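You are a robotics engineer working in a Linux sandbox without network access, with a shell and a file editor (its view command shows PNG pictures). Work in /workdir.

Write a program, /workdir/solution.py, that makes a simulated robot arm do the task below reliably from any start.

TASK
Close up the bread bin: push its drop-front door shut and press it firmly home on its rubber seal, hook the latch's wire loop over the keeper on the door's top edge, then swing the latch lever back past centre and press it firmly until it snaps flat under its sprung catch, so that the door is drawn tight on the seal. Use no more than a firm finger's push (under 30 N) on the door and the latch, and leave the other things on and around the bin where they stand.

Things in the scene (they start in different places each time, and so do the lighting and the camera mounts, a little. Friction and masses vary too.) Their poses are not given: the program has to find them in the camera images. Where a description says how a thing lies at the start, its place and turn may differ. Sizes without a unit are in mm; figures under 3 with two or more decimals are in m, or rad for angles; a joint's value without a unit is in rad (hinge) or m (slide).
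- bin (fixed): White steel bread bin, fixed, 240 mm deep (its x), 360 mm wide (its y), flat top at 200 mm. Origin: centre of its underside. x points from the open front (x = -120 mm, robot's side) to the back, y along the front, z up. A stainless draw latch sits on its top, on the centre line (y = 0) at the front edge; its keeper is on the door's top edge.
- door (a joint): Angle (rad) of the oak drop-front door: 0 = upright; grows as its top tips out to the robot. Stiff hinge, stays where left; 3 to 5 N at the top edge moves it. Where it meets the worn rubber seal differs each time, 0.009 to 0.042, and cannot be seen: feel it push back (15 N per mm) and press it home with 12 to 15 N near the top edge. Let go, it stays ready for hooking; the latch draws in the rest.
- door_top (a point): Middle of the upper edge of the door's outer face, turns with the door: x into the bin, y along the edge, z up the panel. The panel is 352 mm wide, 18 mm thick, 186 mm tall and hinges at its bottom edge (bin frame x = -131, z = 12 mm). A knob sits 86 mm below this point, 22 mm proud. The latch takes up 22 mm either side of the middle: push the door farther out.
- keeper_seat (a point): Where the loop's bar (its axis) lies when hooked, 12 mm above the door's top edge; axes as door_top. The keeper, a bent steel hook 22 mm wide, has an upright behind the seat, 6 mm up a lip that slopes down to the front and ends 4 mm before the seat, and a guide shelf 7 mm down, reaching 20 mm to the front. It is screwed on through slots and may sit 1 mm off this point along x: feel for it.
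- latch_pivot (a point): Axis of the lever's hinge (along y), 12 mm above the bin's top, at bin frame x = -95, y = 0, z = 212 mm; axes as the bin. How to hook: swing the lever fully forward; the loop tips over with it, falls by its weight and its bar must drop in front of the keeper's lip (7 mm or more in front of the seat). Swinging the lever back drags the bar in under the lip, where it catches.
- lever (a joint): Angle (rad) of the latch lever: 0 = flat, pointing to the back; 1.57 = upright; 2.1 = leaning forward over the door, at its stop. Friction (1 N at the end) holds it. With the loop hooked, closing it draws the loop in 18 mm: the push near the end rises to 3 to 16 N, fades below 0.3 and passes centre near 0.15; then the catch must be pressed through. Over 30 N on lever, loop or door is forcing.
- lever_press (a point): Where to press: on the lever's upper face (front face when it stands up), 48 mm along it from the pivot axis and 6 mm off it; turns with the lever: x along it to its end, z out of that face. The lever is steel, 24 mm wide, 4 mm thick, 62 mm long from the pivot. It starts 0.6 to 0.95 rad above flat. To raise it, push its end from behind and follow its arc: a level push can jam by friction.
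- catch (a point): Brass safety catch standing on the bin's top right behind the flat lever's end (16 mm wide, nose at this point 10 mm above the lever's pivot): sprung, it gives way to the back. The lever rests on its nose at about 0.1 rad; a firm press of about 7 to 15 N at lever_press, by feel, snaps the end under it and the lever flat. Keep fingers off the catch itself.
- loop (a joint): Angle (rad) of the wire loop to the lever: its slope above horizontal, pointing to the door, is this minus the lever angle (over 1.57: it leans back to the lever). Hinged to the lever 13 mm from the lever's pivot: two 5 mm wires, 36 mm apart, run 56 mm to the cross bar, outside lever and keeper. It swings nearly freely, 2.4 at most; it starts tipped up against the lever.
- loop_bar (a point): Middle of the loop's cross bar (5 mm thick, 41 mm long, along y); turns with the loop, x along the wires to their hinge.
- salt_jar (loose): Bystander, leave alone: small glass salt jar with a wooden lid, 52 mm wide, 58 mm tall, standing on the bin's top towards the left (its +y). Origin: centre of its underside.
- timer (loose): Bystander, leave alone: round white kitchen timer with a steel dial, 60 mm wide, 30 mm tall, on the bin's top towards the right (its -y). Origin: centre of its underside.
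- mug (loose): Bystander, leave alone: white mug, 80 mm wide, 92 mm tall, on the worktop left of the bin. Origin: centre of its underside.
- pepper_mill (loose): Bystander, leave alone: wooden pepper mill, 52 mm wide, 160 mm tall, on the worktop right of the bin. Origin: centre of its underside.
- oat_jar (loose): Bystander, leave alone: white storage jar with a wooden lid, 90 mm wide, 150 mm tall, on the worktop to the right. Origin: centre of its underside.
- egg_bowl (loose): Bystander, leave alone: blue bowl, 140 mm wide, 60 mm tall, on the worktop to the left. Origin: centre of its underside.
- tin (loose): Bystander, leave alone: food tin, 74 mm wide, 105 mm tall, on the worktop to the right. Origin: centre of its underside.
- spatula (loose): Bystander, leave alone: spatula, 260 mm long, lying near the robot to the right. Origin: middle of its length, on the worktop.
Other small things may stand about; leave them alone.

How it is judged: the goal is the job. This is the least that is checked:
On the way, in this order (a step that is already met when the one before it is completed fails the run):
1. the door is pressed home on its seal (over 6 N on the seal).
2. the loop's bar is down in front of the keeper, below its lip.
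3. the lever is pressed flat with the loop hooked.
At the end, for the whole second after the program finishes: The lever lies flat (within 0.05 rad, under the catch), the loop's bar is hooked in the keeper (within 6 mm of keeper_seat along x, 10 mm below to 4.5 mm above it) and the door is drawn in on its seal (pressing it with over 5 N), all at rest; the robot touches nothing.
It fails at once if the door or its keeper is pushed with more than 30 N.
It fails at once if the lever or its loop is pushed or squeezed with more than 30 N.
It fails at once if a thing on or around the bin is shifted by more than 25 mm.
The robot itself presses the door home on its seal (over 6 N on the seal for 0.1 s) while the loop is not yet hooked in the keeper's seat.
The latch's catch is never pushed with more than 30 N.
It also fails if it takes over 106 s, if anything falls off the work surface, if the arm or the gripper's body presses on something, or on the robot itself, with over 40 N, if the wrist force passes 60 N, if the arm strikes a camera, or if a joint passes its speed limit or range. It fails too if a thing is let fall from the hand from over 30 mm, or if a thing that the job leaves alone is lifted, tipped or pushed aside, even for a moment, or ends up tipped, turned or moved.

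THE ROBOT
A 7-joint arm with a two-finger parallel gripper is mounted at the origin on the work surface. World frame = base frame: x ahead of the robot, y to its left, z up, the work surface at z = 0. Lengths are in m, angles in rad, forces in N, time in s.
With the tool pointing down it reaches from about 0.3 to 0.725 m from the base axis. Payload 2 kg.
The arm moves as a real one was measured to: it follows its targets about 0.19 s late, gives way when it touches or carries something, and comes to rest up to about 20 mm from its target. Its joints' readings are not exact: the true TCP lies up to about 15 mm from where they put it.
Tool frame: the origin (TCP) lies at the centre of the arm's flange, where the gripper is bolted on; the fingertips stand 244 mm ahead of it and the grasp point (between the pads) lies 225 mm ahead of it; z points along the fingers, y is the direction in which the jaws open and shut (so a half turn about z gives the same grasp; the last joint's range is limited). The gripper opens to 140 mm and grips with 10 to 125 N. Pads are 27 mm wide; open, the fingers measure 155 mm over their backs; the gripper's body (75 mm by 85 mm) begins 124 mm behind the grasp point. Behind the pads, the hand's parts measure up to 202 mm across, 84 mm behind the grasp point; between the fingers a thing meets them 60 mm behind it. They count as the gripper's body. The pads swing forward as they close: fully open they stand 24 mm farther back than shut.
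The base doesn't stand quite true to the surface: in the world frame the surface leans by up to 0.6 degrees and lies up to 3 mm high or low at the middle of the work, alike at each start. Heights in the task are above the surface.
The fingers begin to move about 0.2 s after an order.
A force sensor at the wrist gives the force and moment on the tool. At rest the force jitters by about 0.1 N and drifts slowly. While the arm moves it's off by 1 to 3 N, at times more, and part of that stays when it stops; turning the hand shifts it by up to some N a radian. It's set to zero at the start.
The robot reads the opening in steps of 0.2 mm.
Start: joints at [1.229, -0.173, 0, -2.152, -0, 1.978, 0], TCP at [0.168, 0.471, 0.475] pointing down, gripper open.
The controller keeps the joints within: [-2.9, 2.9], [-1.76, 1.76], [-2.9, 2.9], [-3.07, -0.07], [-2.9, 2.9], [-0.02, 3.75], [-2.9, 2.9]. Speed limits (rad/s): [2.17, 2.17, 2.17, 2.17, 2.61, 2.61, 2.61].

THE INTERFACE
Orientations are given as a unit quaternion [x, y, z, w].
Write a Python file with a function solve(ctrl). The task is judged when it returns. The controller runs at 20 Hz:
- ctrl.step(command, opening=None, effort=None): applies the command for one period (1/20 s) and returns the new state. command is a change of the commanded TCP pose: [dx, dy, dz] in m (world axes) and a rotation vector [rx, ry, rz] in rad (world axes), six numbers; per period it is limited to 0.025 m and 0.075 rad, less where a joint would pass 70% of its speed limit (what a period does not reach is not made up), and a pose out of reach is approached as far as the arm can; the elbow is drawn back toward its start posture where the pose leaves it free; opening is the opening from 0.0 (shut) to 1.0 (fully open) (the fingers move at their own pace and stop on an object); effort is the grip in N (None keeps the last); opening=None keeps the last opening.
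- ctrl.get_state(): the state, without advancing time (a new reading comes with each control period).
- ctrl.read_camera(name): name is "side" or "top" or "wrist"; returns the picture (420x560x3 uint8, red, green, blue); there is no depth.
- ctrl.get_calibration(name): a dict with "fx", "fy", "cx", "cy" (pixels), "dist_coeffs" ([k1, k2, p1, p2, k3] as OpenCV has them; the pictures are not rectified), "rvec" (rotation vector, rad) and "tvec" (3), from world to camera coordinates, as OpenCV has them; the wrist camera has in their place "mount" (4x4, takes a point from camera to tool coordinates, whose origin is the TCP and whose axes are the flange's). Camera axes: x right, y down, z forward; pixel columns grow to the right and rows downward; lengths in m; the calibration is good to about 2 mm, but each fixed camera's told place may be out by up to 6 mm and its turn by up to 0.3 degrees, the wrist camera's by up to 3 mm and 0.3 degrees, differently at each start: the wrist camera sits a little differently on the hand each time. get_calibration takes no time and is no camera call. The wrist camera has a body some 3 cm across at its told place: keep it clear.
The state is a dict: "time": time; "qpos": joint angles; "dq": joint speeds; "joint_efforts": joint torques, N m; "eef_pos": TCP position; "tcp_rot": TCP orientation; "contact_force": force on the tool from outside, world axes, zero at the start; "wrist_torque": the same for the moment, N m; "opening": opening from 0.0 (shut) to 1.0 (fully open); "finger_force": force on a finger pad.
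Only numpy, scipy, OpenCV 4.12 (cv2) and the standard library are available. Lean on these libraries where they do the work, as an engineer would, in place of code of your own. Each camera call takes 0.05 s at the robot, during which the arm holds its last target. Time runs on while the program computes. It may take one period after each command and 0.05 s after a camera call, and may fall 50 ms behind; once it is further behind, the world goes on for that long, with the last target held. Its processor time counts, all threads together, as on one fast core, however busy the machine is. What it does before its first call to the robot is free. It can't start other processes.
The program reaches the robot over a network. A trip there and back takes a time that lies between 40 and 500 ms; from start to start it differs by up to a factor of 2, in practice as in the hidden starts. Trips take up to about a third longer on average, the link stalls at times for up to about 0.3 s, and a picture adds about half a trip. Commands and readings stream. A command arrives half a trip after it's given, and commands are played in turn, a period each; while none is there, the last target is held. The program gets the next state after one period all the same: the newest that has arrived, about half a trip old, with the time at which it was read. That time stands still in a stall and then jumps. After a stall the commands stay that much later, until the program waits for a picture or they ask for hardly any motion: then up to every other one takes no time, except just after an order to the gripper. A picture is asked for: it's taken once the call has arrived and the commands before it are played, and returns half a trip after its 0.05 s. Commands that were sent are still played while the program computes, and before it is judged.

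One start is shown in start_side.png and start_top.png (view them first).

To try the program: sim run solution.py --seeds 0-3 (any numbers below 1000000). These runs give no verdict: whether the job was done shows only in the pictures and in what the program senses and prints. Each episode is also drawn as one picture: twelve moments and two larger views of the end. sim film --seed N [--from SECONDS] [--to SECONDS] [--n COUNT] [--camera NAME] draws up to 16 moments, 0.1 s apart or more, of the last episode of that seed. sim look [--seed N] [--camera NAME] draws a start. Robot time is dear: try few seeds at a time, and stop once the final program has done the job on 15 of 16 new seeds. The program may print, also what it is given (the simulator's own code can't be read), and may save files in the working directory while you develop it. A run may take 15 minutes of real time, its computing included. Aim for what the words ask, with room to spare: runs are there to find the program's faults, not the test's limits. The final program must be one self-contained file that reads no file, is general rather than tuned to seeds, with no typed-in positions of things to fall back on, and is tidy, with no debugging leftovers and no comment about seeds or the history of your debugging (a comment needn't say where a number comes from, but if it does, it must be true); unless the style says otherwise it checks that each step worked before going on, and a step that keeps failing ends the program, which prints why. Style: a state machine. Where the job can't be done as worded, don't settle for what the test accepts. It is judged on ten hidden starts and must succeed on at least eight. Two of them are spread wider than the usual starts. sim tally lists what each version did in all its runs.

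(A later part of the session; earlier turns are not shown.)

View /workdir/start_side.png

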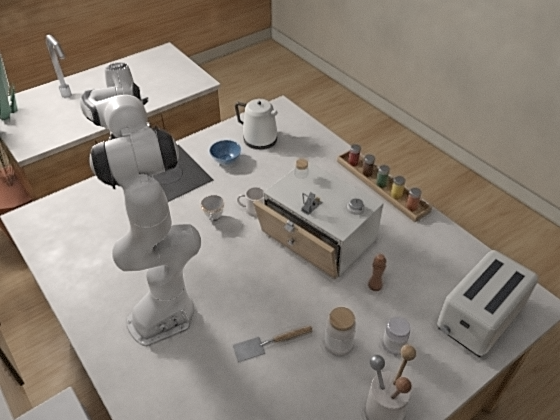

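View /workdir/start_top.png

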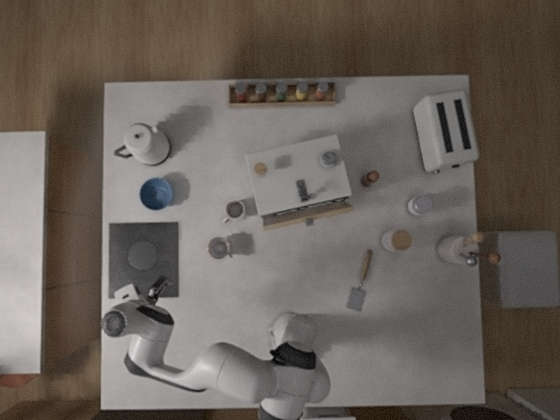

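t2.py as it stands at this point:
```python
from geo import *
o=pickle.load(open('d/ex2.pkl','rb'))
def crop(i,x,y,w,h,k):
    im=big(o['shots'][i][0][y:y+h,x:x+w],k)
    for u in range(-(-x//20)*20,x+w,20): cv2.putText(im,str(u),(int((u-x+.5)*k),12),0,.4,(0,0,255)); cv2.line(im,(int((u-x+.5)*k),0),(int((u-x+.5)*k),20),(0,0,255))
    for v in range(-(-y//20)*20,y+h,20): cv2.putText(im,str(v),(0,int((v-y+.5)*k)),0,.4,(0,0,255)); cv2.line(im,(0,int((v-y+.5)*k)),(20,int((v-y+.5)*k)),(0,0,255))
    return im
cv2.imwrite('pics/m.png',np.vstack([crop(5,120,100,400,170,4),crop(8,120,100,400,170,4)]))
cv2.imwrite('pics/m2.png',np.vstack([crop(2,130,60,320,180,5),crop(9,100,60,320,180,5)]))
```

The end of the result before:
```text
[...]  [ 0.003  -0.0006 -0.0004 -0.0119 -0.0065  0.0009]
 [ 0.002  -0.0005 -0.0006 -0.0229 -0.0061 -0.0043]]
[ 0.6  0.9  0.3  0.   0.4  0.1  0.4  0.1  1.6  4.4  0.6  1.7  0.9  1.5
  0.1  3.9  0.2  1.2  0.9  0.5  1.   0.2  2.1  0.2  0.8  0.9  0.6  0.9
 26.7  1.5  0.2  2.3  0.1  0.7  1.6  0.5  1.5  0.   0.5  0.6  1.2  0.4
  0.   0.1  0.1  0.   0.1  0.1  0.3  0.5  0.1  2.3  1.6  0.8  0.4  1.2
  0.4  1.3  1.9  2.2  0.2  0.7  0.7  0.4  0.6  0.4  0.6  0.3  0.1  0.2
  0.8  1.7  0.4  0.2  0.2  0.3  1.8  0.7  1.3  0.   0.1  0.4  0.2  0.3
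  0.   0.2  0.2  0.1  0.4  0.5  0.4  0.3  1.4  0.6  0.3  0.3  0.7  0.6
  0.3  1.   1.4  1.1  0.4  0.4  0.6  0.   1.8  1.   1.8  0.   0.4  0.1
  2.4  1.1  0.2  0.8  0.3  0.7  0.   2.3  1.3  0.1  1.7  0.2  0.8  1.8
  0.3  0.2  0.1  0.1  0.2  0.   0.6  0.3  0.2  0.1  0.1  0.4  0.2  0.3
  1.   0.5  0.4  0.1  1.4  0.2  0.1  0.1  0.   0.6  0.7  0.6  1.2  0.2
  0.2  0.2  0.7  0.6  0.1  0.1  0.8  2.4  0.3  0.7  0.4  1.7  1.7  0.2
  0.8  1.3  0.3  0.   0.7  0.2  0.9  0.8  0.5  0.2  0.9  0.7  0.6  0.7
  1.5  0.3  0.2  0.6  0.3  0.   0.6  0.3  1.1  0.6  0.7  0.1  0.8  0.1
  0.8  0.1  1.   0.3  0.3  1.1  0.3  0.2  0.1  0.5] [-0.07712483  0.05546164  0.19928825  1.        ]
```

```bash
cd /workdir; mkdir -p looks; for s in $(seq 0 23); do f=$(sim look --seed $s --camera top | sed 's/picture: //'); mv $f looks/top_$s.png; done
python3 -c "
import pickle,numpy as np,cv2
o=pickle.load(open('d/ex2.pkl','rb')); t=np.array([l[3]['time'] for l in o['log']]); d=np.diff(t).round(3)
print([(round(t[i],2),d[i]) for i in range(len(d)) if abs(d[i]-.05)>.002])
ims=[cv2.imread(f'looks/top_{i}.png')[60:290,130:450] for i in range(24)]
cv2.imwrite('pics/m.png',np.vstack([np.hstack(ims[i:i+6]) for i in range(0,24,6)]))
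"
```

View /workdir/pics/m.png

```text
[(np.float64(0.0), np.float64(0.017)), (np.float64(5.92), np.float64(0.342)), (np.float64(8.76), np.float64(0.35)), (np.float64(12.11), np.float64(0.342)), (np.float64(15.95), np.float64(0.35)), (np.float64(19.8), np.float64(0.342)), (np.float64(24.99), np.float64(0.35)), (np.float64(26.89), np.float64(0.025)), (np.float64(26.92), np.float64(0.0)), (np.float64(26.92), np.float64(0.0)), (np.float64(26.92), np.float64(0.0)), (np.float64(26.92), np.float64(0.225)), (np.float64(30.14), np.float64(0.008)), (np.float64(30.15), np.float64(0.0)), (np.float64(30.15), np.float64(0.0)), (np.float64(30.15), np.float64(0.192)), (np.float64(31.84), np.float64(0.558)), (np.float64(39.8), np.float64(0.342)), (np.float64(46.14), np.float64(0.35)), (np.float64(49.49), np.float64(0.342))]
```

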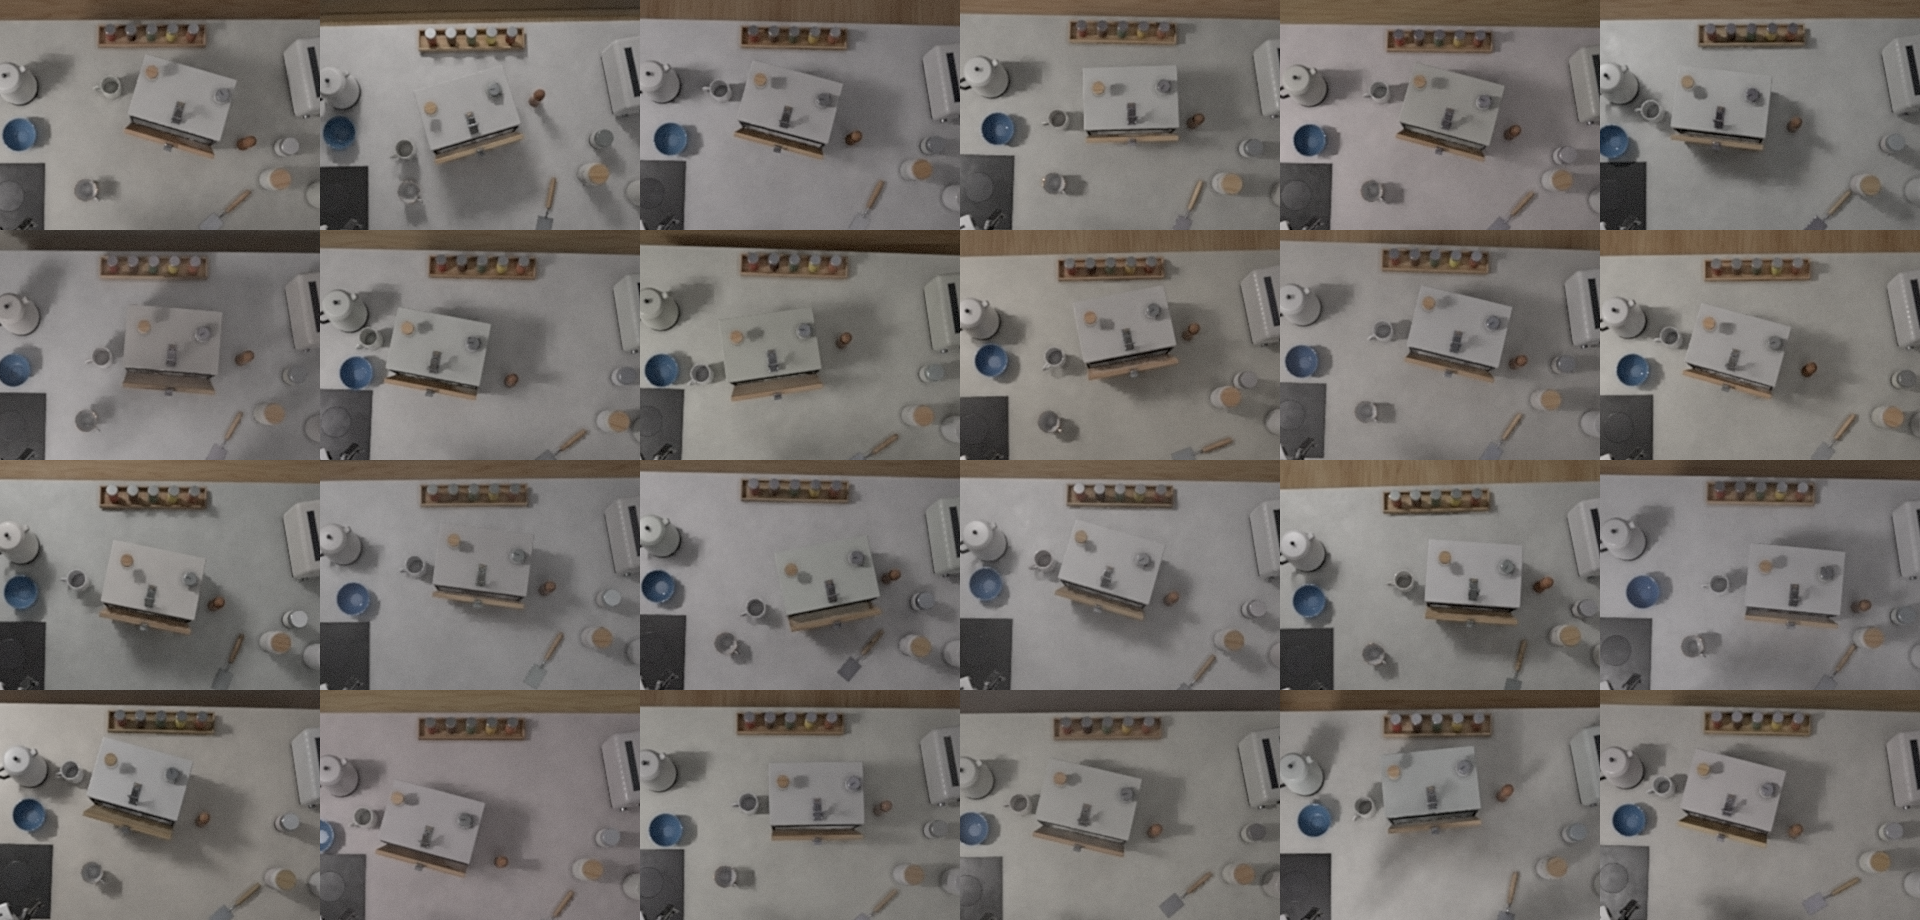

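```bash
cd /workdir; cat > solution.py <<'E'
"""Close the bread bin's door and fasten its draw latch.

The shut gripper serves as one finger, its flat side facing the bin, so that the wrist camera
sees door, latch and fingertip together from the side. Lengths are in mm, forces in N.
"""
from collections import deque

import cv2
import numpy as np
from scipy.ndimage import map_coordinates
from scipy.optimize import minimize
from scipy.spatial.transform import Rotation

X, Y, Z = np.eye(3)
DT = 0.05
TIME_LIMIT = 102.0

# The bin and its latch, in the bin's frame.
BIN_FRONT, BIN_TOP = -120.0, 200.0
DOOR_HINGE = np.array([-131.0, 0.0, 12.0])
DOOR_TOP = np.array([-9.0, 0.0, 186.0])          # from the hinge, door upright
DOOR_HALF_WIDTH = 176.0
DOOR_ON_SEAL = 0.042                             # widest angle at which the door meets its seal
KEEPER_SEAT = DOOR_TOP + [2.0, 0.0, 12.0]
PIVOT = np.array([-95.0, 0.0, 212.0])
LEVER_LENGTH, LEVER_HALF_WIDTH, LEVER_UNDERSIDE, LEVER_FACE = 62.0, 12.0, 2.0, 6.0
LEVER_LOWEST_START, LEVER_STOP = 0.6, 2.1
LOOP_HINGE = np.array([13.0, 0.0, -1.0])         # from the pivot, lever flat
LOOP_LENGTH, LOOP_HALF_WIDTH, WIRE_RADIUS, LOOP_STOP = 56.0, 18.0, 2.5, 2.4
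PLATE_FRONT, PLATE_BACK, PLATE_HALF_WIDTH, PLATE_TOP = -106.0, -22.5, 17.0, 203.0
CATCH = np.array([-32.0, 0.0, 222.5])

# The finger.
FINGERTIP = np.array([0.0, 0.0, 244.0])          # tool frame
FINGER_HALF_WIDTH, FINGER_HALF_THICKNESS = 13.5, 7.2
FINGER_ROW = 222                                 # the shut fingers hide the wrist picture below this row
LEAN = 0.06                                      # the fingertip points this far towards the bin's front
COMPLIANCE = np.array([[2.9, 0.0, 0.7],          # of the arm at the fingertip, mm per N, bin axes
                       [0.0, 2.9, 0.0],
                       [0.7, 0.0, 1.6]])

# Where the fingertip works.
SIDE = 50.0                                      # beside the latch, which is then in full view
CLEAR_Z = 290.0                                  # above lever and loop at any angle
PRESS_RADIUS = 51.0                              # along the lever
DOOR_FORCE, STOP_FORCE, SNAP_FORCE = 13.5, 4.5, 17.0
FORCE_CEILING = 25.0


class StepFailed(Exception):
    """A step did not work; it may be tried again."""


class Abort(Exception):
    """There is no safe way to go on."""


# ---------------------------------------------------------------- geometry

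def unit(v):
    return v / np.linalg.norm(v)


def swing(points, angle):
    """Turn points about the y axis so that +x rises. The arguments broadcast."""
    x, y, z = np.moveaxis(np.asarray(points, float), -1, 0)
    c, s = np.cos(angle), np.sin(angle)
    return np.stack(np.broadcast_arrays(x * c - z * s, y, x * s + z * c), -1)


def on_door(points, angle):
    return DOOR_HINGE + swing(points, angle)


def on_lever(points, angle):
    return PIVOT + swing(points, angle)


def on_loop(points, lever, slope):
    """Points from the loop's hinge, the bar towards -x; slope is the wires' rise to the bar."""
    return on_lever(LOOP_HINGE, lever) + swing(points, -slope)


class Frame:
    """A level frame in the world."""

    def __init__(self, origin, yaw):
        self.origin, self.yaw = np.array(origin, float), yaw
        self.axes = Rotation.from_euler("z", yaw).as_matrix()

    def to_world(self, points):
        return self.origin + points @ self.axes.T

    def from_world(self, points):
        return (points - self.origin) @ self.axes

    def moved(self, shift, turn=0.0, about=PIVOT):
        turned = Frame(np.zeros(3), self.yaw + turn)
        return Frame(self.to_world(about + shift) - turned.to_world(about), turned.yaw)


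class Path:
    """A polyline for the fingertip, measured along its length and going straight on past its ends."""

    def __init__(self, points):
        self.points = np.asarray(points)
        steps = np.diff(self.points, axis=0)
        lengths = np.linalg.norm(steps, axis=1)
        self.tangents = steps / lengths[:, None]
        self.marks = np.r_[0.0, np.cumsum(lengths)]
        self.length = self.marks[-1]

    def at(self, distance):
        i = np.clip(np.searchsorted(self.marks, distance) - 1, 0, len(self.tangents) - 1)
        return self.points[i] + (distance - self.marks[i]) * self.tangents[i], self.tangents[i]

    def locate(self, point):
        i = np.argmin(np.linalg.norm(self.points[:-1] - point, axis=1))
        return self.marks[i] + (point - self.points[i]) @ self.tangents[i]


def door_path(start):
    """The finger's flat side carries the door's top edge shut."""
    edge = on_door(DOOR_TOP, np.linspace(start, 0.0, 60))
    return Path(edge + [-FINGER_HALF_THICKNESS, SIDE, -16.0])


def lever_path(start, end):
    """The finger carries the lever round: by its end while that leans towards the finger, then by its face."""
    angles = np.linspace(start, end, 120)
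    way = np.sign(end - start)
    face = LEVER_UNDERSIDE if way > 0 else LEVER_FACE
    by_end = on_lever([LEVER_LENGTH, 0.0, face], angles) - (LEVER_LENGTH - PRESS_RADIUS) * Z
    by_face = on_lever([PRESS_RADIUS, 0.0, face], angles)
    contact = np.where((way * (angles - np.pi / 2) < 0)[:, None], by_end, by_face)
    return Path(contact + way * FINGER_HALF_THICKNESS * X)


# ---------------------------------------------------------------- vision

class View:
    """A picture and the pose of its camera; points are given in the frame that pose refers to."""

    def __init__(self, image, calibration, camera_pose, last_row=None):
        self.calibration, self.camera_pose = calibration, camera_pose
        self.last_row = last_row or image.shape[0] - 1
        rgb = image.astype(np.float32) + 8.0
        red, green, blue = np.moveaxis(np.log(rgb / np.median(rgb[60:220:4, 120:440:4], axis=(0, 1))), -1, 0)
        self.channels = {"light": (red + green + blue) / 3, "warm": red - blue}
        self.blurred = {}

    def project(self, points):
        cal = self.calibration
        local = (points - self.camera_pose[:3, 3]) @ self.camera_pose[:3, :3]
        uv = local[..., :2] / local[..., 2:]
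        uv = uv * (1 + cal["dist_coeffs"][0] * np.sum(uv ** 2, -1, keepdims=True))
        return uv * [cal["fx"], cal["fy"]] + [cal["cx"], cal["cy"]]

    def sample(self, channel, points, blur):
        """The channel's values at the points; NaN where they are out of sight."""
        if (channel, blur) not in self.blurred:
            smooth = cv2.GaussianBlur(self.channels[channel].astype(np.float32), (0, 0), blur)
            self.blurred[channel, blur] = smooth[:self.last_row + 1]
        u, v = np.moveaxis(self.project(points), -1, 0)
        return map_coordinates(self.blurred[channel, blur], [v, u], order=1, cval=np.nan, prefilter=False)

    def rise(self, channel, pairs, blur, full):
        """How the channel rises from the first to the second point of each pair, -1 to 1."""
        values = self.sample(channel, pairs, blur)
        return np.nan_to_num(np.tanh((values[..., 1] - values[..., 0]) / full))


def edge(start, end, across, count=12):
    """Pairs of points straddling an edge, shape (count, 2, 3)."""
    return np.linspace(start, end, count)[:, None] + np.array([-1.0, 1.0])[:, None] * across


def grid(*axes):
    return np.stack(np.meshgrid(*axes, indexing="ij"), -1).reshape(-1, len(axes))


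def polish(score, steps):
    """Climb from zero to the nearest peak of score; returns its place and height."""
    simplex = np.vstack([np.zeros(len(steps)), np.eye(len(steps))])
    best = minimize(lambda p: -score(p * steps), simplex[0], method="Nelder-Mead",
                    options={"initial_simplex": simplex, "xatol": 0.03, "fatol": 1e-3, "maxfev": 250})
    return best.x * steps, -best.fun


def find_bin(view):
    """The bin's rough frame from overhead: a wooden strip as wide as the door, the latch behind it."""
    cell, reach = 4.0, 55
    xs, ys = np.arange(200.0, 1000.0, cell), np.arange(-560.0, 560.0, cell)
    plan = grid(xs, ys, [190.0])
    wood = np.clip(np.nan_to_num(view.sample("warm", plan, 0.6)), 0.0, 0.4).reshape(len(xs), len(ys))
    span = np.arange(-reach, reach + 1) * cell
    best = (-np.inf, None)
    for yaw in np.arange(-0.8, 0.81, 0.03):
        x, y, _ = Frame(np.zeros(3), yaw).from_world(grid(span, span, [0.0])).T
        strip, within = (x > 0) & (x < 18), np.abs(y) < DOOR_HALF_WIDTH
        ahead = within & (x > -26) & (x < -4)
        beyond = strip & (np.abs(y) > DOOR_HALF_WIDTH + 4) & (np.abs(y) < DOOR_HALF_WIDTH + 36)
        behind = (np.abs(y) < 90) & (x > 125) & (x < 180)
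        kernel = sum(weight * mask / mask.sum() for weight, mask in
                     ((1.0, strip & within), (-0.8, ahead), (-0.3, beyond), (-0.8, behind)))
        match = cv2.filter2D(wood, -1, kernel.reshape(len(span), -1), borderType=cv2.BORDER_CONSTANT)
        match[xs > 780.0] = 0.0                  # out of the arm's reach
        i, j = np.unravel_index(np.argmax(match), match.shape)
        if match[i, j] > best[0]:
            best = (match[i, j], Frame([xs[i], ys[j], 0.0], yaw))
    if best[0] < 0.1:
        raise StepFailed("no door in the overhead picture")

    front = edge([BIN_FRONT - 4, -160, BIN_TOP], [BIN_FRONT - 4, 160, BIN_TOP], 7 * X, 24)
    latch = np.vstack([edge([-95, side * 18, 215], [-35, side * 18, 215], side * 14 * Y) for side in (-1, 1)])
    frames = [best[1].moved(depth * X) for depth in np.arange(135.0, 275.0, 2.0)]
    return max(frames, key=lambda frame: view.rise("light", frame.to_world(front), 0.6, 0.8).mean()
               + view.rise("light", frame.to_world(latch), 0.6, 0.4).mean())


def latch_match(view, place, gap, blur):
    """How well the latch's base plate, its brass catch and the bin's front edge fit, up to 1."""
    z, half = PLATE_TOP, PLATE_HALF_WIDTH
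    outline = [edge([PLATE_BACK, -14, z], [PLATE_BACK, 14, z], gap * X),
               edge([PLATE_FRONT, -14, z], [PLATE_FRONT, 14, z], -gap * X),
               edge([PLATE_BACK - 2, -half, z], [PLATE_FRONT + 2, -half, z], -gap * Y),
               edge([PLATE_BACK - 2, half, z], [PLATE_BACK - 25, half, z], gap * Y),
               edge([BIN_FRONT - 1, -75, BIN_TOP], [BIN_FRONT - 1, 40, BIN_TOP], gap * X, 24)]
    brass = np.vstack([edge(CATCH + side * 5 * X - 5 * Y, CATCH + side * 5 * X + 5 * Y, -side * 5 * X, 4)
                       for side in (-1, 1)])
    return (0.85 * view.rise("light", place(np.vstack(outline)), blur, 0.4).mean(-1)
            + 0.15 * view.rise("warm", place(brass), 2.0, 0.4).mean(-1))


def refine_bin(view, frame, search, height_known):
    """The bin's frame from a wrist picture, looking up to `search` around the given one."""
    span = np.arange(-search, search + 1, 2.0)
    shifts = grid(span, span, [0.0] if height_known else [-12.0, 0.0, 12.0])
    match = latch_match(view, lambda p: frame.to_world(p + shifts[:, None, None]), 2.5, 2.0)
    frame = frame.moved(shifts[np.argmax(match)])
    steps = np.array([1.5, 1.5, 0.015] + ([] if height_known else [5.0]))
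    for gap, blur in ((2.0, 2.0), (0.8, 0.8)):
        def moved(p):
            return frame.moved(np.r_[p[:2], p[3:].sum()], p[2])
        change, quality = polish(lambda p: latch_match(view, moved(p).to_world, gap, blur), steps)
        frame = moved(change)
    if quality < 0.35:
        raise StepFailed(f"the latch is not clear in the wrist picture (match {quality:.2f})")
    return frame


def door_angle(view, frame):
    """The door's angle, from where its top edge ends against the worktop."""
    angles = np.arange(-0.03, 0.75, 0.001)
    rim = np.vstack([edge(DOOR_TOP + a * Y, DOOR_TOP + b * Y, 1.5 * X) for a, b in ((-70, -22), (22, 35))])
    match = view.rise("warm", frame.to_world(on_door(rim, angles[:, None, None])), 1.5, 0.5).mean(-1)
    if match.max() < 0.15:
        raise StepFailed("the door's edge is not clear in the wrist picture")
    return angles[np.argmax(match)]


def latch_state(view, frame):
    """The lever's angle and the place of the loop's bar, from the outlines of both."""
    levers = np.arange(-0.04, LEVER_STOP + 0.1, 0.02)
    slopes = np.arange(-0.6, 2.2, 0.02)
    half, mid = LEVER_HALF_WIDTH, (LEVER_FACE + LEVER_UNDERSIDE) / 2
    sides = np.vstack([edge([20, side * half, mid], [LEVER_LENGTH, side * half, mid], 0.8 * Y) for side in (-1, 1)])
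    lever_match = np.abs(view.rise("light", frame.to_world(on_lever(sides, levers[:, None, None])), 0.8, 0.25)).mean(-1)

    lever, slope = grid(levers, slopes).T[..., None, None]
    wires = np.vstack([edge([-12, y, 0], [-LOOP_LENGTH, y, 0], 0.8 * Y, 7)
                       for side in (-1, 1) for y in side * LOOP_HALF_WIDTH + np.array([-1, 1]) * WIRE_RADIUS])
    bar = on_loop(-LOOP_LENGTH * X, lever, slope)
    flanks = np.vstack([edge([side * WIRE_RADIUS, -18, 0], [side * WIRE_RADIUS, 18, 0], 0.8 * X, 8) for side in (-1, 1)])
    loop = np.concatenate([on_loop(wires, lever, slope), bar + flanks], 1)
    match = np.abs(view.rise("light", frame.to_world(loop), 0.8, 0.25)).mean(-1)
    match += 0.5 * np.repeat(lever_match, len(slopes))
    best = np.argmax(np.where((lever + slope).ravel() < LOOP_STOP + 0.1, match, 0.0))
    return lever[best].item(), bar[best].ravel()


def mount_error(view):
    """How far off its told place the wrist camera sits, from the shut fingertip's outline (tool frame)."""
    corner = FINGERTIP - FINGER_HALF_WIDTH * X
    outline = np.vstack([edge(corner - 5 * Y, corner + 5 * Y, -0.6 * X)]
                        + [edge(corner + side * FINGER_HALF_THICKNESS * Y - 3 * Z,
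                                corner + side * FINGER_HALF_THICKNESS * Y - 35 * Z, side * 0.6 * Y) for side in (-1, 1)])
    span = np.arange(-6.0, 6.1, 0.25)
    shifts = grid(span, span, [0.0])
    return -shifts[np.argmax(view.rise("light", outline + shifts[:, None, None], 0.8, 1.0).mean(-1))]


# ---------------------------------------------------------------- the arm

class Arm:
    """Moves the fingertip. The arm is soft, sticky and late, so its target is trimmed by what it reports."""

    def __init__(self, ctrl):
        self.ctrl = ctrl
        self.forces = deque(maxlen=8)
        self.force_zero = np.zeros(3)
        self.take(ctrl.get_state())
        self.goal, self.trim = self.tip, np.zeros(3)
        self.target, self.target_turn = self.tip, self.turn
        self.sent = deque([self.target] * 30, maxlen=30)
        self.lag = 10                            # periods from a command to its effect being reported
        self.wrist = ctrl.get_calibration("wrist")
        self.mount = np.array(self.wrist["mount"])
        self.mount[:3, 3] *= 1000

    def take(self, state):
        self.time = state["time"]
        self.opening = state["opening"]
        self.turn = Rotation.from_quat(state["tcp_rot"])
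        self.flange = 1000 * np.asarray(state["eef_pos"])
        self.tip = self.flange + self.turn.apply(FINGERTIP)
        self.forces.append(np.asarray(state["contact_force"]))

    @property
    def push(self):
        """The force of the finger on what it touches."""
        return self.force_zero - np.mean(list(self.forces)[-3:], 0)

    @property
    def under_way(self):
        """Commanded travel that does not yet show in the readings."""
        return self.target - self.sent[-1 - self.lag]

    def tare(self):
        self.force_zero = np.mean(self.forces, 0)

    def send(self, target, turn=None):
        """Command one period with the gripper shut, then hold for as long as the link stalls."""
        turn = self.target_turn if turn is None else turn
        shift = target - turn.apply(FINGERTIP) - self.target + self.target_turn.apply(FINGERTIP)
        state = self.ctrl.step(np.r_[shift / 1000, (turn * self.target_turn.inv()).as_rotvec()], 0.0)
        self.target, self.target_turn = target, turn
        self.sent.append(target)
        for _ in range(20):
            if state["time"] > self.time:
                break
            state = self.ctrl.step(np.zeros(6), 0.0)
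        self.take(state)

    def hold(self, seconds):
        for _ in range(round(seconds / DT)):
            self.send(self.target)

    def move(self, *points, speed=110.0, turn=None, guard=12.0):
        """Glide through the points, rounding the corners; returns each period's lag, as far as it shows."""
        corners = np.vstack([self.goal, *points])
        marks = np.r_[0.0, np.cumsum(np.linalg.norm(np.diff(corners, axis=0), axis=1))]
        first_turn = self.target_turn
        swivel = np.zeros(3) if turn is None else (turn * first_turn.inv()).as_rotvec()
        periods = int((0.5 + max(marks[-1] / speed, np.linalg.norm(swivel) / 0.6)) / DT)
        share = (1 - np.cos(np.linspace(0.0, np.pi, periods + 1)[1:])) / 2
        route = np.stack([np.interp(share * marks[-1], marks, axis) for axis in corners.T], 1)
        route = np.vstack([[corners[0]] * 2, route, [corners[-1]] * 4])
        route = cv2.blur(route, (1, 5), borderType=cv2.BORDER_REPLICATE)
        lags = []
        for self.goal, part in zip(route, np.r_[0.0, 0.0, share, [1.0] * 4]):
            self.send(self.goal + self.trim, Rotation.from_rotvec(part * swivel) * first_turn)
            lags.append(np.argmin(np.linalg.norm(np.array(self.sent)[::-1] - self.tip, axis=1)))
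            if np.linalg.norm(self.push) > guard:
                self.relax()
                raise StepFailed("the finger met something on its way")
        return lags

    def settle(self, tolerance=2.0, patience=2.5):
        """Trim the target until the fingertip rests at the goal."""
        for period in range(self.lag + int(patience / DT)):
            if period >= self.lag and np.abs(self.goal - self.tip).max() < tolerance:
                return
            self.trim = self.trim + 4.0 * DT * (self.goal - self.tip - self.under_way)
            self.send(self.goal + self.trim)
        if np.linalg.norm(self.goal - self.tip) > 4 * tolerance:
            raise StepFailed("the fingertip does not reach its place")

    def relax(self):
        """Bring the target back to the fingertip, which takes the load off."""
        self.goal = self.tip
        way = self.goal + self.trim - self.target
        for target in np.linspace(self.target, self.target + way, 2 + int(np.linalg.norm(way) / 3.0))[1:]:
            self.send(target)

    def follow(self, frame, path, force, speed, free_until):
        """Push along a path (given in the frame) until it is blocked with `force`; returns where that was.

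        Along the path the arm acts as a spring that is wound up slowly enough not to overshoot;
        across it, the target is trimmed to keep the fingertip on the path and free of side load.
        The speed is kept up while the push is light and the fingertip is short of `free_until`.
        """
        self.tare()
        travel = path.locate(frame.from_world(self.goal))
        travels = deque([travel] * (self.lag + 1), maxlen=self.lag + 1)
        places = deque(maxlen=8)
        wound, trim = 0.0, self.trim @ frame.axes
        while True:
            tip, push = frame.from_world(self.tip), self.push @ frame.axes
            places.append(path.locate(tip))
            point, tangent = path.at(places[-1])
            load, give = push @ tangent, tangent @ COMPLIANCE @ tangent
            if np.linalg.norm(push) > FORCE_CEILING or self.time > TIME_LIMIT:
                self.relax()
                raise StepFailed(f"the push was broken off at {np.linalg.norm(push):.0f} N, {self.time:.0f} s")
            if load > force - 0.7 and len(places) == places.maxlen and np.ptp(places) < 0.6:
                return tip
            if places[-1] > path.length + 12.0 or wound > give * force + 40.0:
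                self.relax()
                raise StepFailed("the finger found nothing to push against")

            pending = travel - travels[0]
            rate = np.clip(2.5 * ((force - load) * give - pending), -speed, speed)
            if places[-1] + pending < free_until and load < min(force, 7.0):
                rate = speed
            travel += rate * DT
            wound += 0.15 * (travels[0] - places[-1] - wound)
            travels.append(travel)
            error = point - tip - 1.5 * (push - load * tangent)
            trim += DT * np.clip(error, -8.0, 8.0) * 0.6 / (DT * self.lag + 0.15)
            aim, heading = path.at(travel - wound)
            bend = COMPLIANCE @ heading
            self.send(frame.to_world(aim + trim + wound * bend / (bend @ heading)))

    def look(self):
        """The wrist camera's view, taken at rest."""
        tips = deque([self.tip], maxlen=4)
        for _ in range(30):
            self.send(self.target)
            tips.append(self.tip)
            if len(tips) == tips.maxlen and np.ptp(tips, axis=0).max() < 0.5:
                break
        image = self.ctrl.read_camera("wrist")
        self.send(self.target)
        tool = np.eye(4)
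        tool[:3, :3], tool[:3, 3] = self.turn.as_matrix(), self.flange
        mount = self.mount.copy()
        mount[:3, 3] += mount_error(View(image, self.wrist, self.mount))
        return View(image, self.wrist, tool @ mount, FINGER_ROW)


# ---------------------------------------------------------------- the job

class Job:
    """The state machine: each state does one step, checks it and returns the next state."""

    TRIES = 3

    def __init__(self, ctrl):
        self.ctrl, self.arm = ctrl, Arm(ctrl)
        self.bin = None
        self.door = None

    def run(self):
        state, failures = self.locate, {}
        while state is not None:
            name = state.__name__
            if self.arm.time > TIME_LIMIT:
                raise Abort(f"out of time before {name}")
            try:
                state = state()
            except StepFailed as why:
                print(f"{self.arm.time:5.1f} s  {name} failed: {why}")
                failures[name] = failures.get(name, 0) + 1
                self.withdraw()
                if failures[name] >= self.TRIES:
                    raise Abort(f"{name} keeps failing: {why}")

    def report(self, text):
        print(f"{self.arm.time:5.1f} s  {text}")

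    def go(self, *points, **options):
        self.arm.move(*self.bin.to_world(np.array(points, float)), **options)

    def here(self):
        return self.bin.from_world(self.arm.goal)

    def go_over(self, x, y, z, height=CLEAR_Z):
        """Up, across and down to a place in the bin's frame."""
        self.go([*self.here()[:2], max(height, self.here()[2])], [x, y, max(height, z)], [x, y, z])

    def withdraw(self):
        if self.bin is not None and self.here()[2] < CLEAR_Z:
            self.go([*self.here()[:2], CLEAR_Z], guard=np.inf)

    def locate(self):
        calibration = self.ctrl.get_calibration("top")
        pose = np.eye(4)
        pose[:3, :3] = Rotation.from_rotvec(calibration["rvec"]).as_matrix()
        pose[:3, 3] = 1000 * np.asarray(calibration["tvec"])
        self.bin = find_bin(View(self.ctrl.read_camera("top"), calibration, np.linalg.inv(pose)))
        self.report(f"bin at {self.bin.origin[:2].round()} mm, turned {self.bin.yaw:.2f} rad")
        return self.approach

    def approach(self):
        """Bring the finger over the bin, timing the arm's lag on the way."""
        arm = self.arm
        turn = Rotation.from_euler("xzyz", [np.pi, np.pi / 2, LEAN, self.bin.yaw])
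        over = self.bin.to_world(np.array([-110.0, SIDE, CLEAR_Z + 25.0]))
        lags = arm.move([*arm.goal[:2] + 0.1 * (over - arm.goal)[:2], over[2]], over, speed=220.0, turn=turn)
        arm.lag = int(np.clip(np.median(lags[len(lags) // 2:-len(lags) // 5]), 4, 20))
        arm.hold(arm.lag * DT)
        return self.survey

    def survey(self):
        view = self.arm.look()
        self.bin = refine_bin(view, self.bin, search=36.0, height_known=False)
        self.door = door_angle(view, self.bin)
        self.report(f"bin at {self.bin.origin.round()} mm, {self.bin.yaw:.3f} rad; door at {self.door:.3f} rad; lag {self.arm.lag}")
        return self.press_door

    def press_door(self):
        path = door_path(self.door + 0.08)
        self.go_over(*path.points[0], height=BIN_TOP + 50.0)
        self.arm.settle(tolerance=4.0)
        tip = self.arm.follow(self.bin, path, DOOR_FORCE, speed=30.0, free_until=path.length - 10.0)
        force = (self.arm.push @ self.bin.axes)[0]
        self.arm.relax()
        self.go(tip + [-15.0, 0.0, 5.0], guard=FORCE_CEILING)
        angle = (path.points[-1, 0] - tip[0]) / DOOR_TOP[2]
        self.report(f"door pressed with {force:.1f} N at {angle:.3f} rad")
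        if angle > DOOR_ON_SEAL + 0.04:
            raise StepFailed("the door stopped short of its seal")
        return self.touch_top

    def touch_top(self):
        """Fix the bin's height by touch and, from there, the latch's place by sight."""
        above = np.array([-85.0, SIDE, BIN_TOP + 12.0])
        self.go_over(*above, height=BIN_TOP + 30.0)
        self.arm.settle(tolerance=4.0)
        tip = self.arm.follow(self.bin, Path(np.linspace(above, above - 15.0 * Z, 16)), 4.0, speed=15.0, free_until=0.0)
        self.bin = self.bin.moved((tip[2] - BIN_TOP) * Z)
        view = self.arm.look()
        self.arm.relax()
        self.bin = refine_bin(view, self.bin, search=10.0, height_known=True)
        self.door = door_angle(view, self.bin)
        self.report(f"bin at {self.bin.origin.round(1)} mm, {self.bin.yaw:.3f} rad; door at {self.door:.3f} rad")
        return self.raise_lever

    def raise_lever(self):
        path = lever_path(LEVER_LOWEST_START - 0.03, LEVER_STOP)
        start = path.points[0] + 7.0 * X
        self.go([*self.here()[:2], start[2] + 8.0], [start[0] + 4.0, SIDE, start[2] + 8.0], [start[0] + 4.0, 0.0, start[2] + 8.0])
        self.arm.settle(tolerance=3.0)
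        self.go(start)
        self.arm.settle()
        tip = self.arm.follow(self.bin, path, STOP_FORCE, speed=25.0, free_until=path.length - 6.0)
        self.arm.relax()
        self.report(f"lever stopped {path.length - path.locate(tip):.1f} mm short, tip {tip.round(1)}")
        self.go(tip + [8.0, 0.0, 10.0])
        return self.check_loop

    def check_loop(self):
        self.go_over(-150.0, SIDE, CLEAR_Z - 20.0)
        self.arm.settle(tolerance=5.0)
        view = self.arm.look()
        self.door = door_angle(view, self.bin)
        lever, bar = latch_state(view, self.bin)
        self.report(f"lever at {lever:.2f} rad, door at {self.door:.3f}, bar {(bar - on_door(KEEPER_SEAT, self.door)).round(1)} mm from the seat")
        return self.close_lever

    def close_lever(self):
        path = lever_path(LEVER_STOP + 0.25, 0.0)
        start = path.points[0] + [-3.0, 0.0, 3.0]
        self.go([start[0], SIDE, start[2] + 5.0], start)
        self.arm.settle(tolerance=3.0)
        tip = self.arm.follow(self.bin, path, SNAP_FORCE, speed=22.0, free_until=0.0)
        self.report(f"lever pressed with {np.linalg.norm(self.arm.push):.1f} N, tip {tip.round(1)}")
        self.arm.relax()
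        return self.check_latch

    def check_latch(self):
        self.go_over(-110.0, SIDE, BIN_TOP + 50.0, height=BIN_TOP + 50.0)
        self.arm.settle(tolerance=5.0)
        view = self.arm.look()
        self.door = door_angle(view, self.bin)
        lever, bar = latch_state(view, self.bin)
        self.report(f"lever at {lever:.2f} rad, door at {self.door:.3f}, bar {(bar - on_door(KEEPER_SEAT, self.door)).round(1)} mm from the seat")
        return None


def solve(ctrl):
    try:
        Job(ctrl).run()
        print("Done: the bin is shut and latched.")
    except Abort as why:
        print(f"Gave up: {why}")
E
cat > tv.py <<'E'
import pickle,time,numpy as np,cv2,solution as S
from solution import *
o=pickle.load(open('d/ex2.pkl','rb')); cal=o['cal']['top']
pose=np.eye(4); pose[:3,:3]=Rotation.from_rotvec(cal['rvec']).as_matrix(); pose[:3,3]=1000*cal['tvec']
ims=[]
for i in range(24):
    im=cv2.imread(f'looks/top_{i}.png'); v=View(im[...,::-1],cal,np.linalg.inv(pose)); t=time.process_time(); f=find_bin(v); print(i,f.origin.round(),round(f.yaw,2),round(time.process_time()-t,2))
    cv2.polylines(im,[v.project(f.to_world(np.array([[-120,-180,200],[-120,180,200],[120,180,200],[120,-180,200.]]))).round().astype(np.int32)],True,(0,255,0))
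    cv2.polylines(im,[v.project(f.to_world(np.array([[-106,0,203],[-22,0,203.]]))).round().astype(np.int32)],True,(0,0,255))
    ims.append(im[60:290,130:450])
cv2.imwrite('pics/m.png',np.vstack([np.hstack(ims[i:i+6]) for i in range(0,24,6)]))
w=o['cal']['wrist']; M=w['mount'].copy(); M[:3,3]*=1000
for i in (3,4,5,8):
    im,s=o['shots'][i]; T=np.eye(4); T[:3,:3]=Rotation.from_quat(s['tcp_rot']).as_matrix(); T[:3,3]=s['eef_pos']*1000
    t=time.process_time(); e=mount_error(View(im,w,M)); m=M.copy(); m[:3,3]+=e; v=View(im,w,T@m,FINGER_ROW)
    f=refine_bin(v,Frame([680,-90,0],-.28),36,False); t1=time.process_time(); d=door_angle(v,f); l=latch_state(v,f)
    print(e,f.origin.round(1),round(f.yaw,3),latch_match(v,f.to_world,.8,.8).round(2),d,l,t1-t,time.process_time()-t1)
print(Rotation.from_euler("xzyz", [np.pi, np.pi / 2, LEAN, 0]).as_matrix().round(2))
E
python3 tv.py
```

View /workdir/pics/m.png

```text
0 [700. -98.   0.] -0.32 0.17
1 [666.  46.   0.] 0.28 0.16
2 [691.  33.   0.] -0.26 0.17
3 [705. -54.   0.] 0.01 0.16
4 [681. -56.   0.] -0.29 0.15
5 [689. 132.   0.] -0.14 0.15
6 [658. -52.   0.] -0.08 0.15
7 [632. 150.   0.] -0.2 0.16
8 [639. 105.   0.] 0.13 0.15
9 [718. -20.   0.] 0.19 0.16
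10 [705. -90.   0.] -0.26 0.16
11 [644.  75.   0.] -0.29 0.16
12 [617.  17.   0.] -0.2 0.16
13 [695. -24.   0.] -0.14 0.16
14 [ 638. -108.    0.] 0.19 0.16
15 [689.  23.   0.] -0.29 0.17
16 [ 642. -135.    0.] -0.08 0.16
17 [ 620. -139.    0.] -0.11 0.17
18 [737.  64.   0.] -0.29 0.17
19 [579. 180.   0.] -0.26 0.16
20 [683. -76.   0.] -0.02 0.17
21 [660. 109.   0.] -0.23 0.16
22 [724.  30.   0.] 0.1 0.17
23 [695.  92.   0.] -0.26 0.16
[-2.5   1.25 -0.  ] [ 698.  -106.6   14.8] -0.313 0.63 0.27500000000000024 (1.06, array([-96.18493377,   0.        , 278.21624791])) 0.20305937800000073 0.2903318319999997
[-2.5   1.25 -0.  ] [ 699.  -104.8   12.4] -0.315 0.67 0.28400000000000025 (1.08, array([-100.8009307 ,    0.        ,  277.50925746])) 0.17036898500000053 0.21875474500000003
[-2.25  1.25 -0.  ] [ 698.9 -103.6   12.6] -0.304 0.66 0.28100000000000025 (1.06, array([-100.58246469,    0.        ,  277.36688352])) 0.16892486500000015 0.19553700499999938
[-2.5   1.25 -0.  ] [ 697.5 -105.2   17.3] -0.31 0.76 0.019000000000000045 (1.06, array([-96.18493377,   0.        , 278.21624791])) 0.15657561999999992 0.19790406600000043
Traceback (most recent call last):
  File "/workdir/tv.py", line 18, in <module>
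    print(Rotation.from_euler("xzyz", [np.pi, np.pi / 2, LEAN, 0]).as_matrix().round(2))
          ~~~~~~~~~~~~~~~~~~~^^^^^^^^^^^^^^^^^^^^^^^^^^^^^^^^^^^^^
  File "scipy/spatial/transform/_rotation.pyx", line 1413, in scipy.spatial.transform._rotation.Rotation.from_euler
ValueError: Expected axis specification to be a non-empty string of upto 3 characters, got xzyz
```

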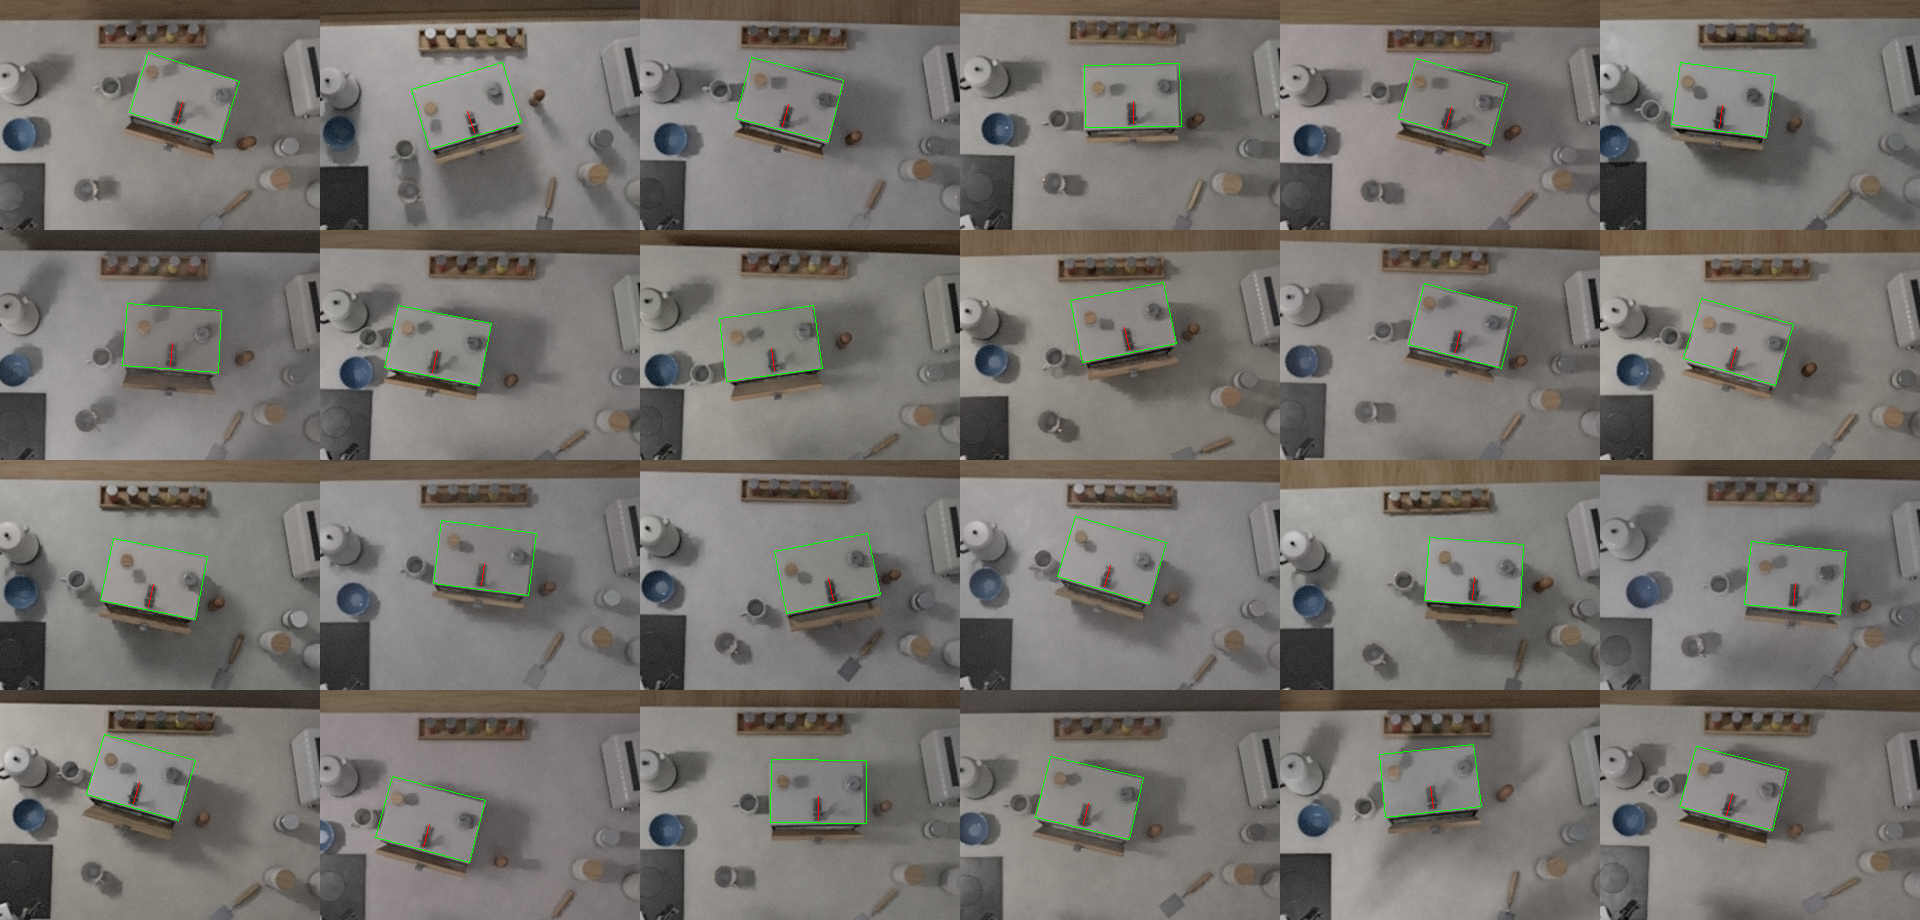

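```bash
cd /workdir; python3 - <<'E'
s=open('solution.py').read()
s=s.replace('''Rotation.from_euler("xzyz", [np.pi, np.pi / 2, LEAN, self.bin.yaw])''','''Rotation.from_euler("ZYZ", [self.bin.yaw, np.pi + LEAN, np.pi / 2])''')
s=s.replace('''        self.go([*self.here()[:2], start[2] + 8.0], [start[0] + 4.0, SIDE, start[2] + 8.0], [start[0] + 4.0, 0.0, start[2] + 8.0])
''','''        self.go_over(*start + [3.0, 0.0, 10.0])
''')
open('solution.py','w').write(s)
from scipy.spatial.transform import Rotation as R; import numpy as np
print(R.from_euler("ZYZ",[0,np.pi+.06,np.pi/2]).as_matrix().round(2)); print((R.from_euler('z',np.pi/2)*R.from_euler('x',np.pi)).as_matrix().round(2))
E
cat > tail.py <<'E'

import pickle as _pk, time as _tm, traceback as _tb
def solve(ctrl):
    out={'cal':{n:ctrl.get_calibration(n) for n in('top','wrist')},'log':[],'shots':[],'marks':[],'views':[]}
    job=Job(ctrl); arm=job.arm; send=arm.send; rc=ctrl.read_camera; look=arm.look
    def send2(*a):
        send(*a); out['log'].append((arm.goal/1e3,arm.target/1e3,arm.tip/1e3,ctrl.get_state()))
    arm.send=send2
    class C:
        def __getattr__(s,n): return getattr(ctrl,n)
        def read_camera(s,n):
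            im=rc(n); out['last']=im
            if n=='top': out['top']=im
            return im
    arm.ctrl=job.ctrl=C()
    def look2():
        v=look(); out['shots'].append((out['last'],v.camera_pose,job.bin.origin,job.bin.yaw,out['marks'][-1][1])); return v
    arm.look=look2
    def wrap(n):
        f=getattr(job,n)
        def g():
            out['marks'].append((arm.time,n)); return f()
        g.__name__=n; setattr(job,n,g)
    for n in 'locate approach survey press_door touch_top raise_lever check_loop close_lever check_latch'.split(): wrap(n)
    try: job.run(); print('DONE')
    except Exception: print(_tb.format_exc()[-600:])
    out['pose']=np.r_[job.bin.origin/1e3,job.bin.yaw]
    fn='d/r_%d_%d.pkl'%(round(out['cal']['top']['fx']*100),0); print(fn); _pk.dump(out,open(fn,'wb'))
E
cat > dev.sh <<'E'
cd /workdir; cat solution.py tail.py > dev.py; sim run dev.py --seeds $1
E
```

```text
[[-0.    1.   -0.06]
 [ 1.    0.    0.  ]
 [ 0.   -0.06 -1.  ]]
[[ 0.  1.  0.]
 [ 1. -0. -0.]
 [ 0.  0. -1.]]
```

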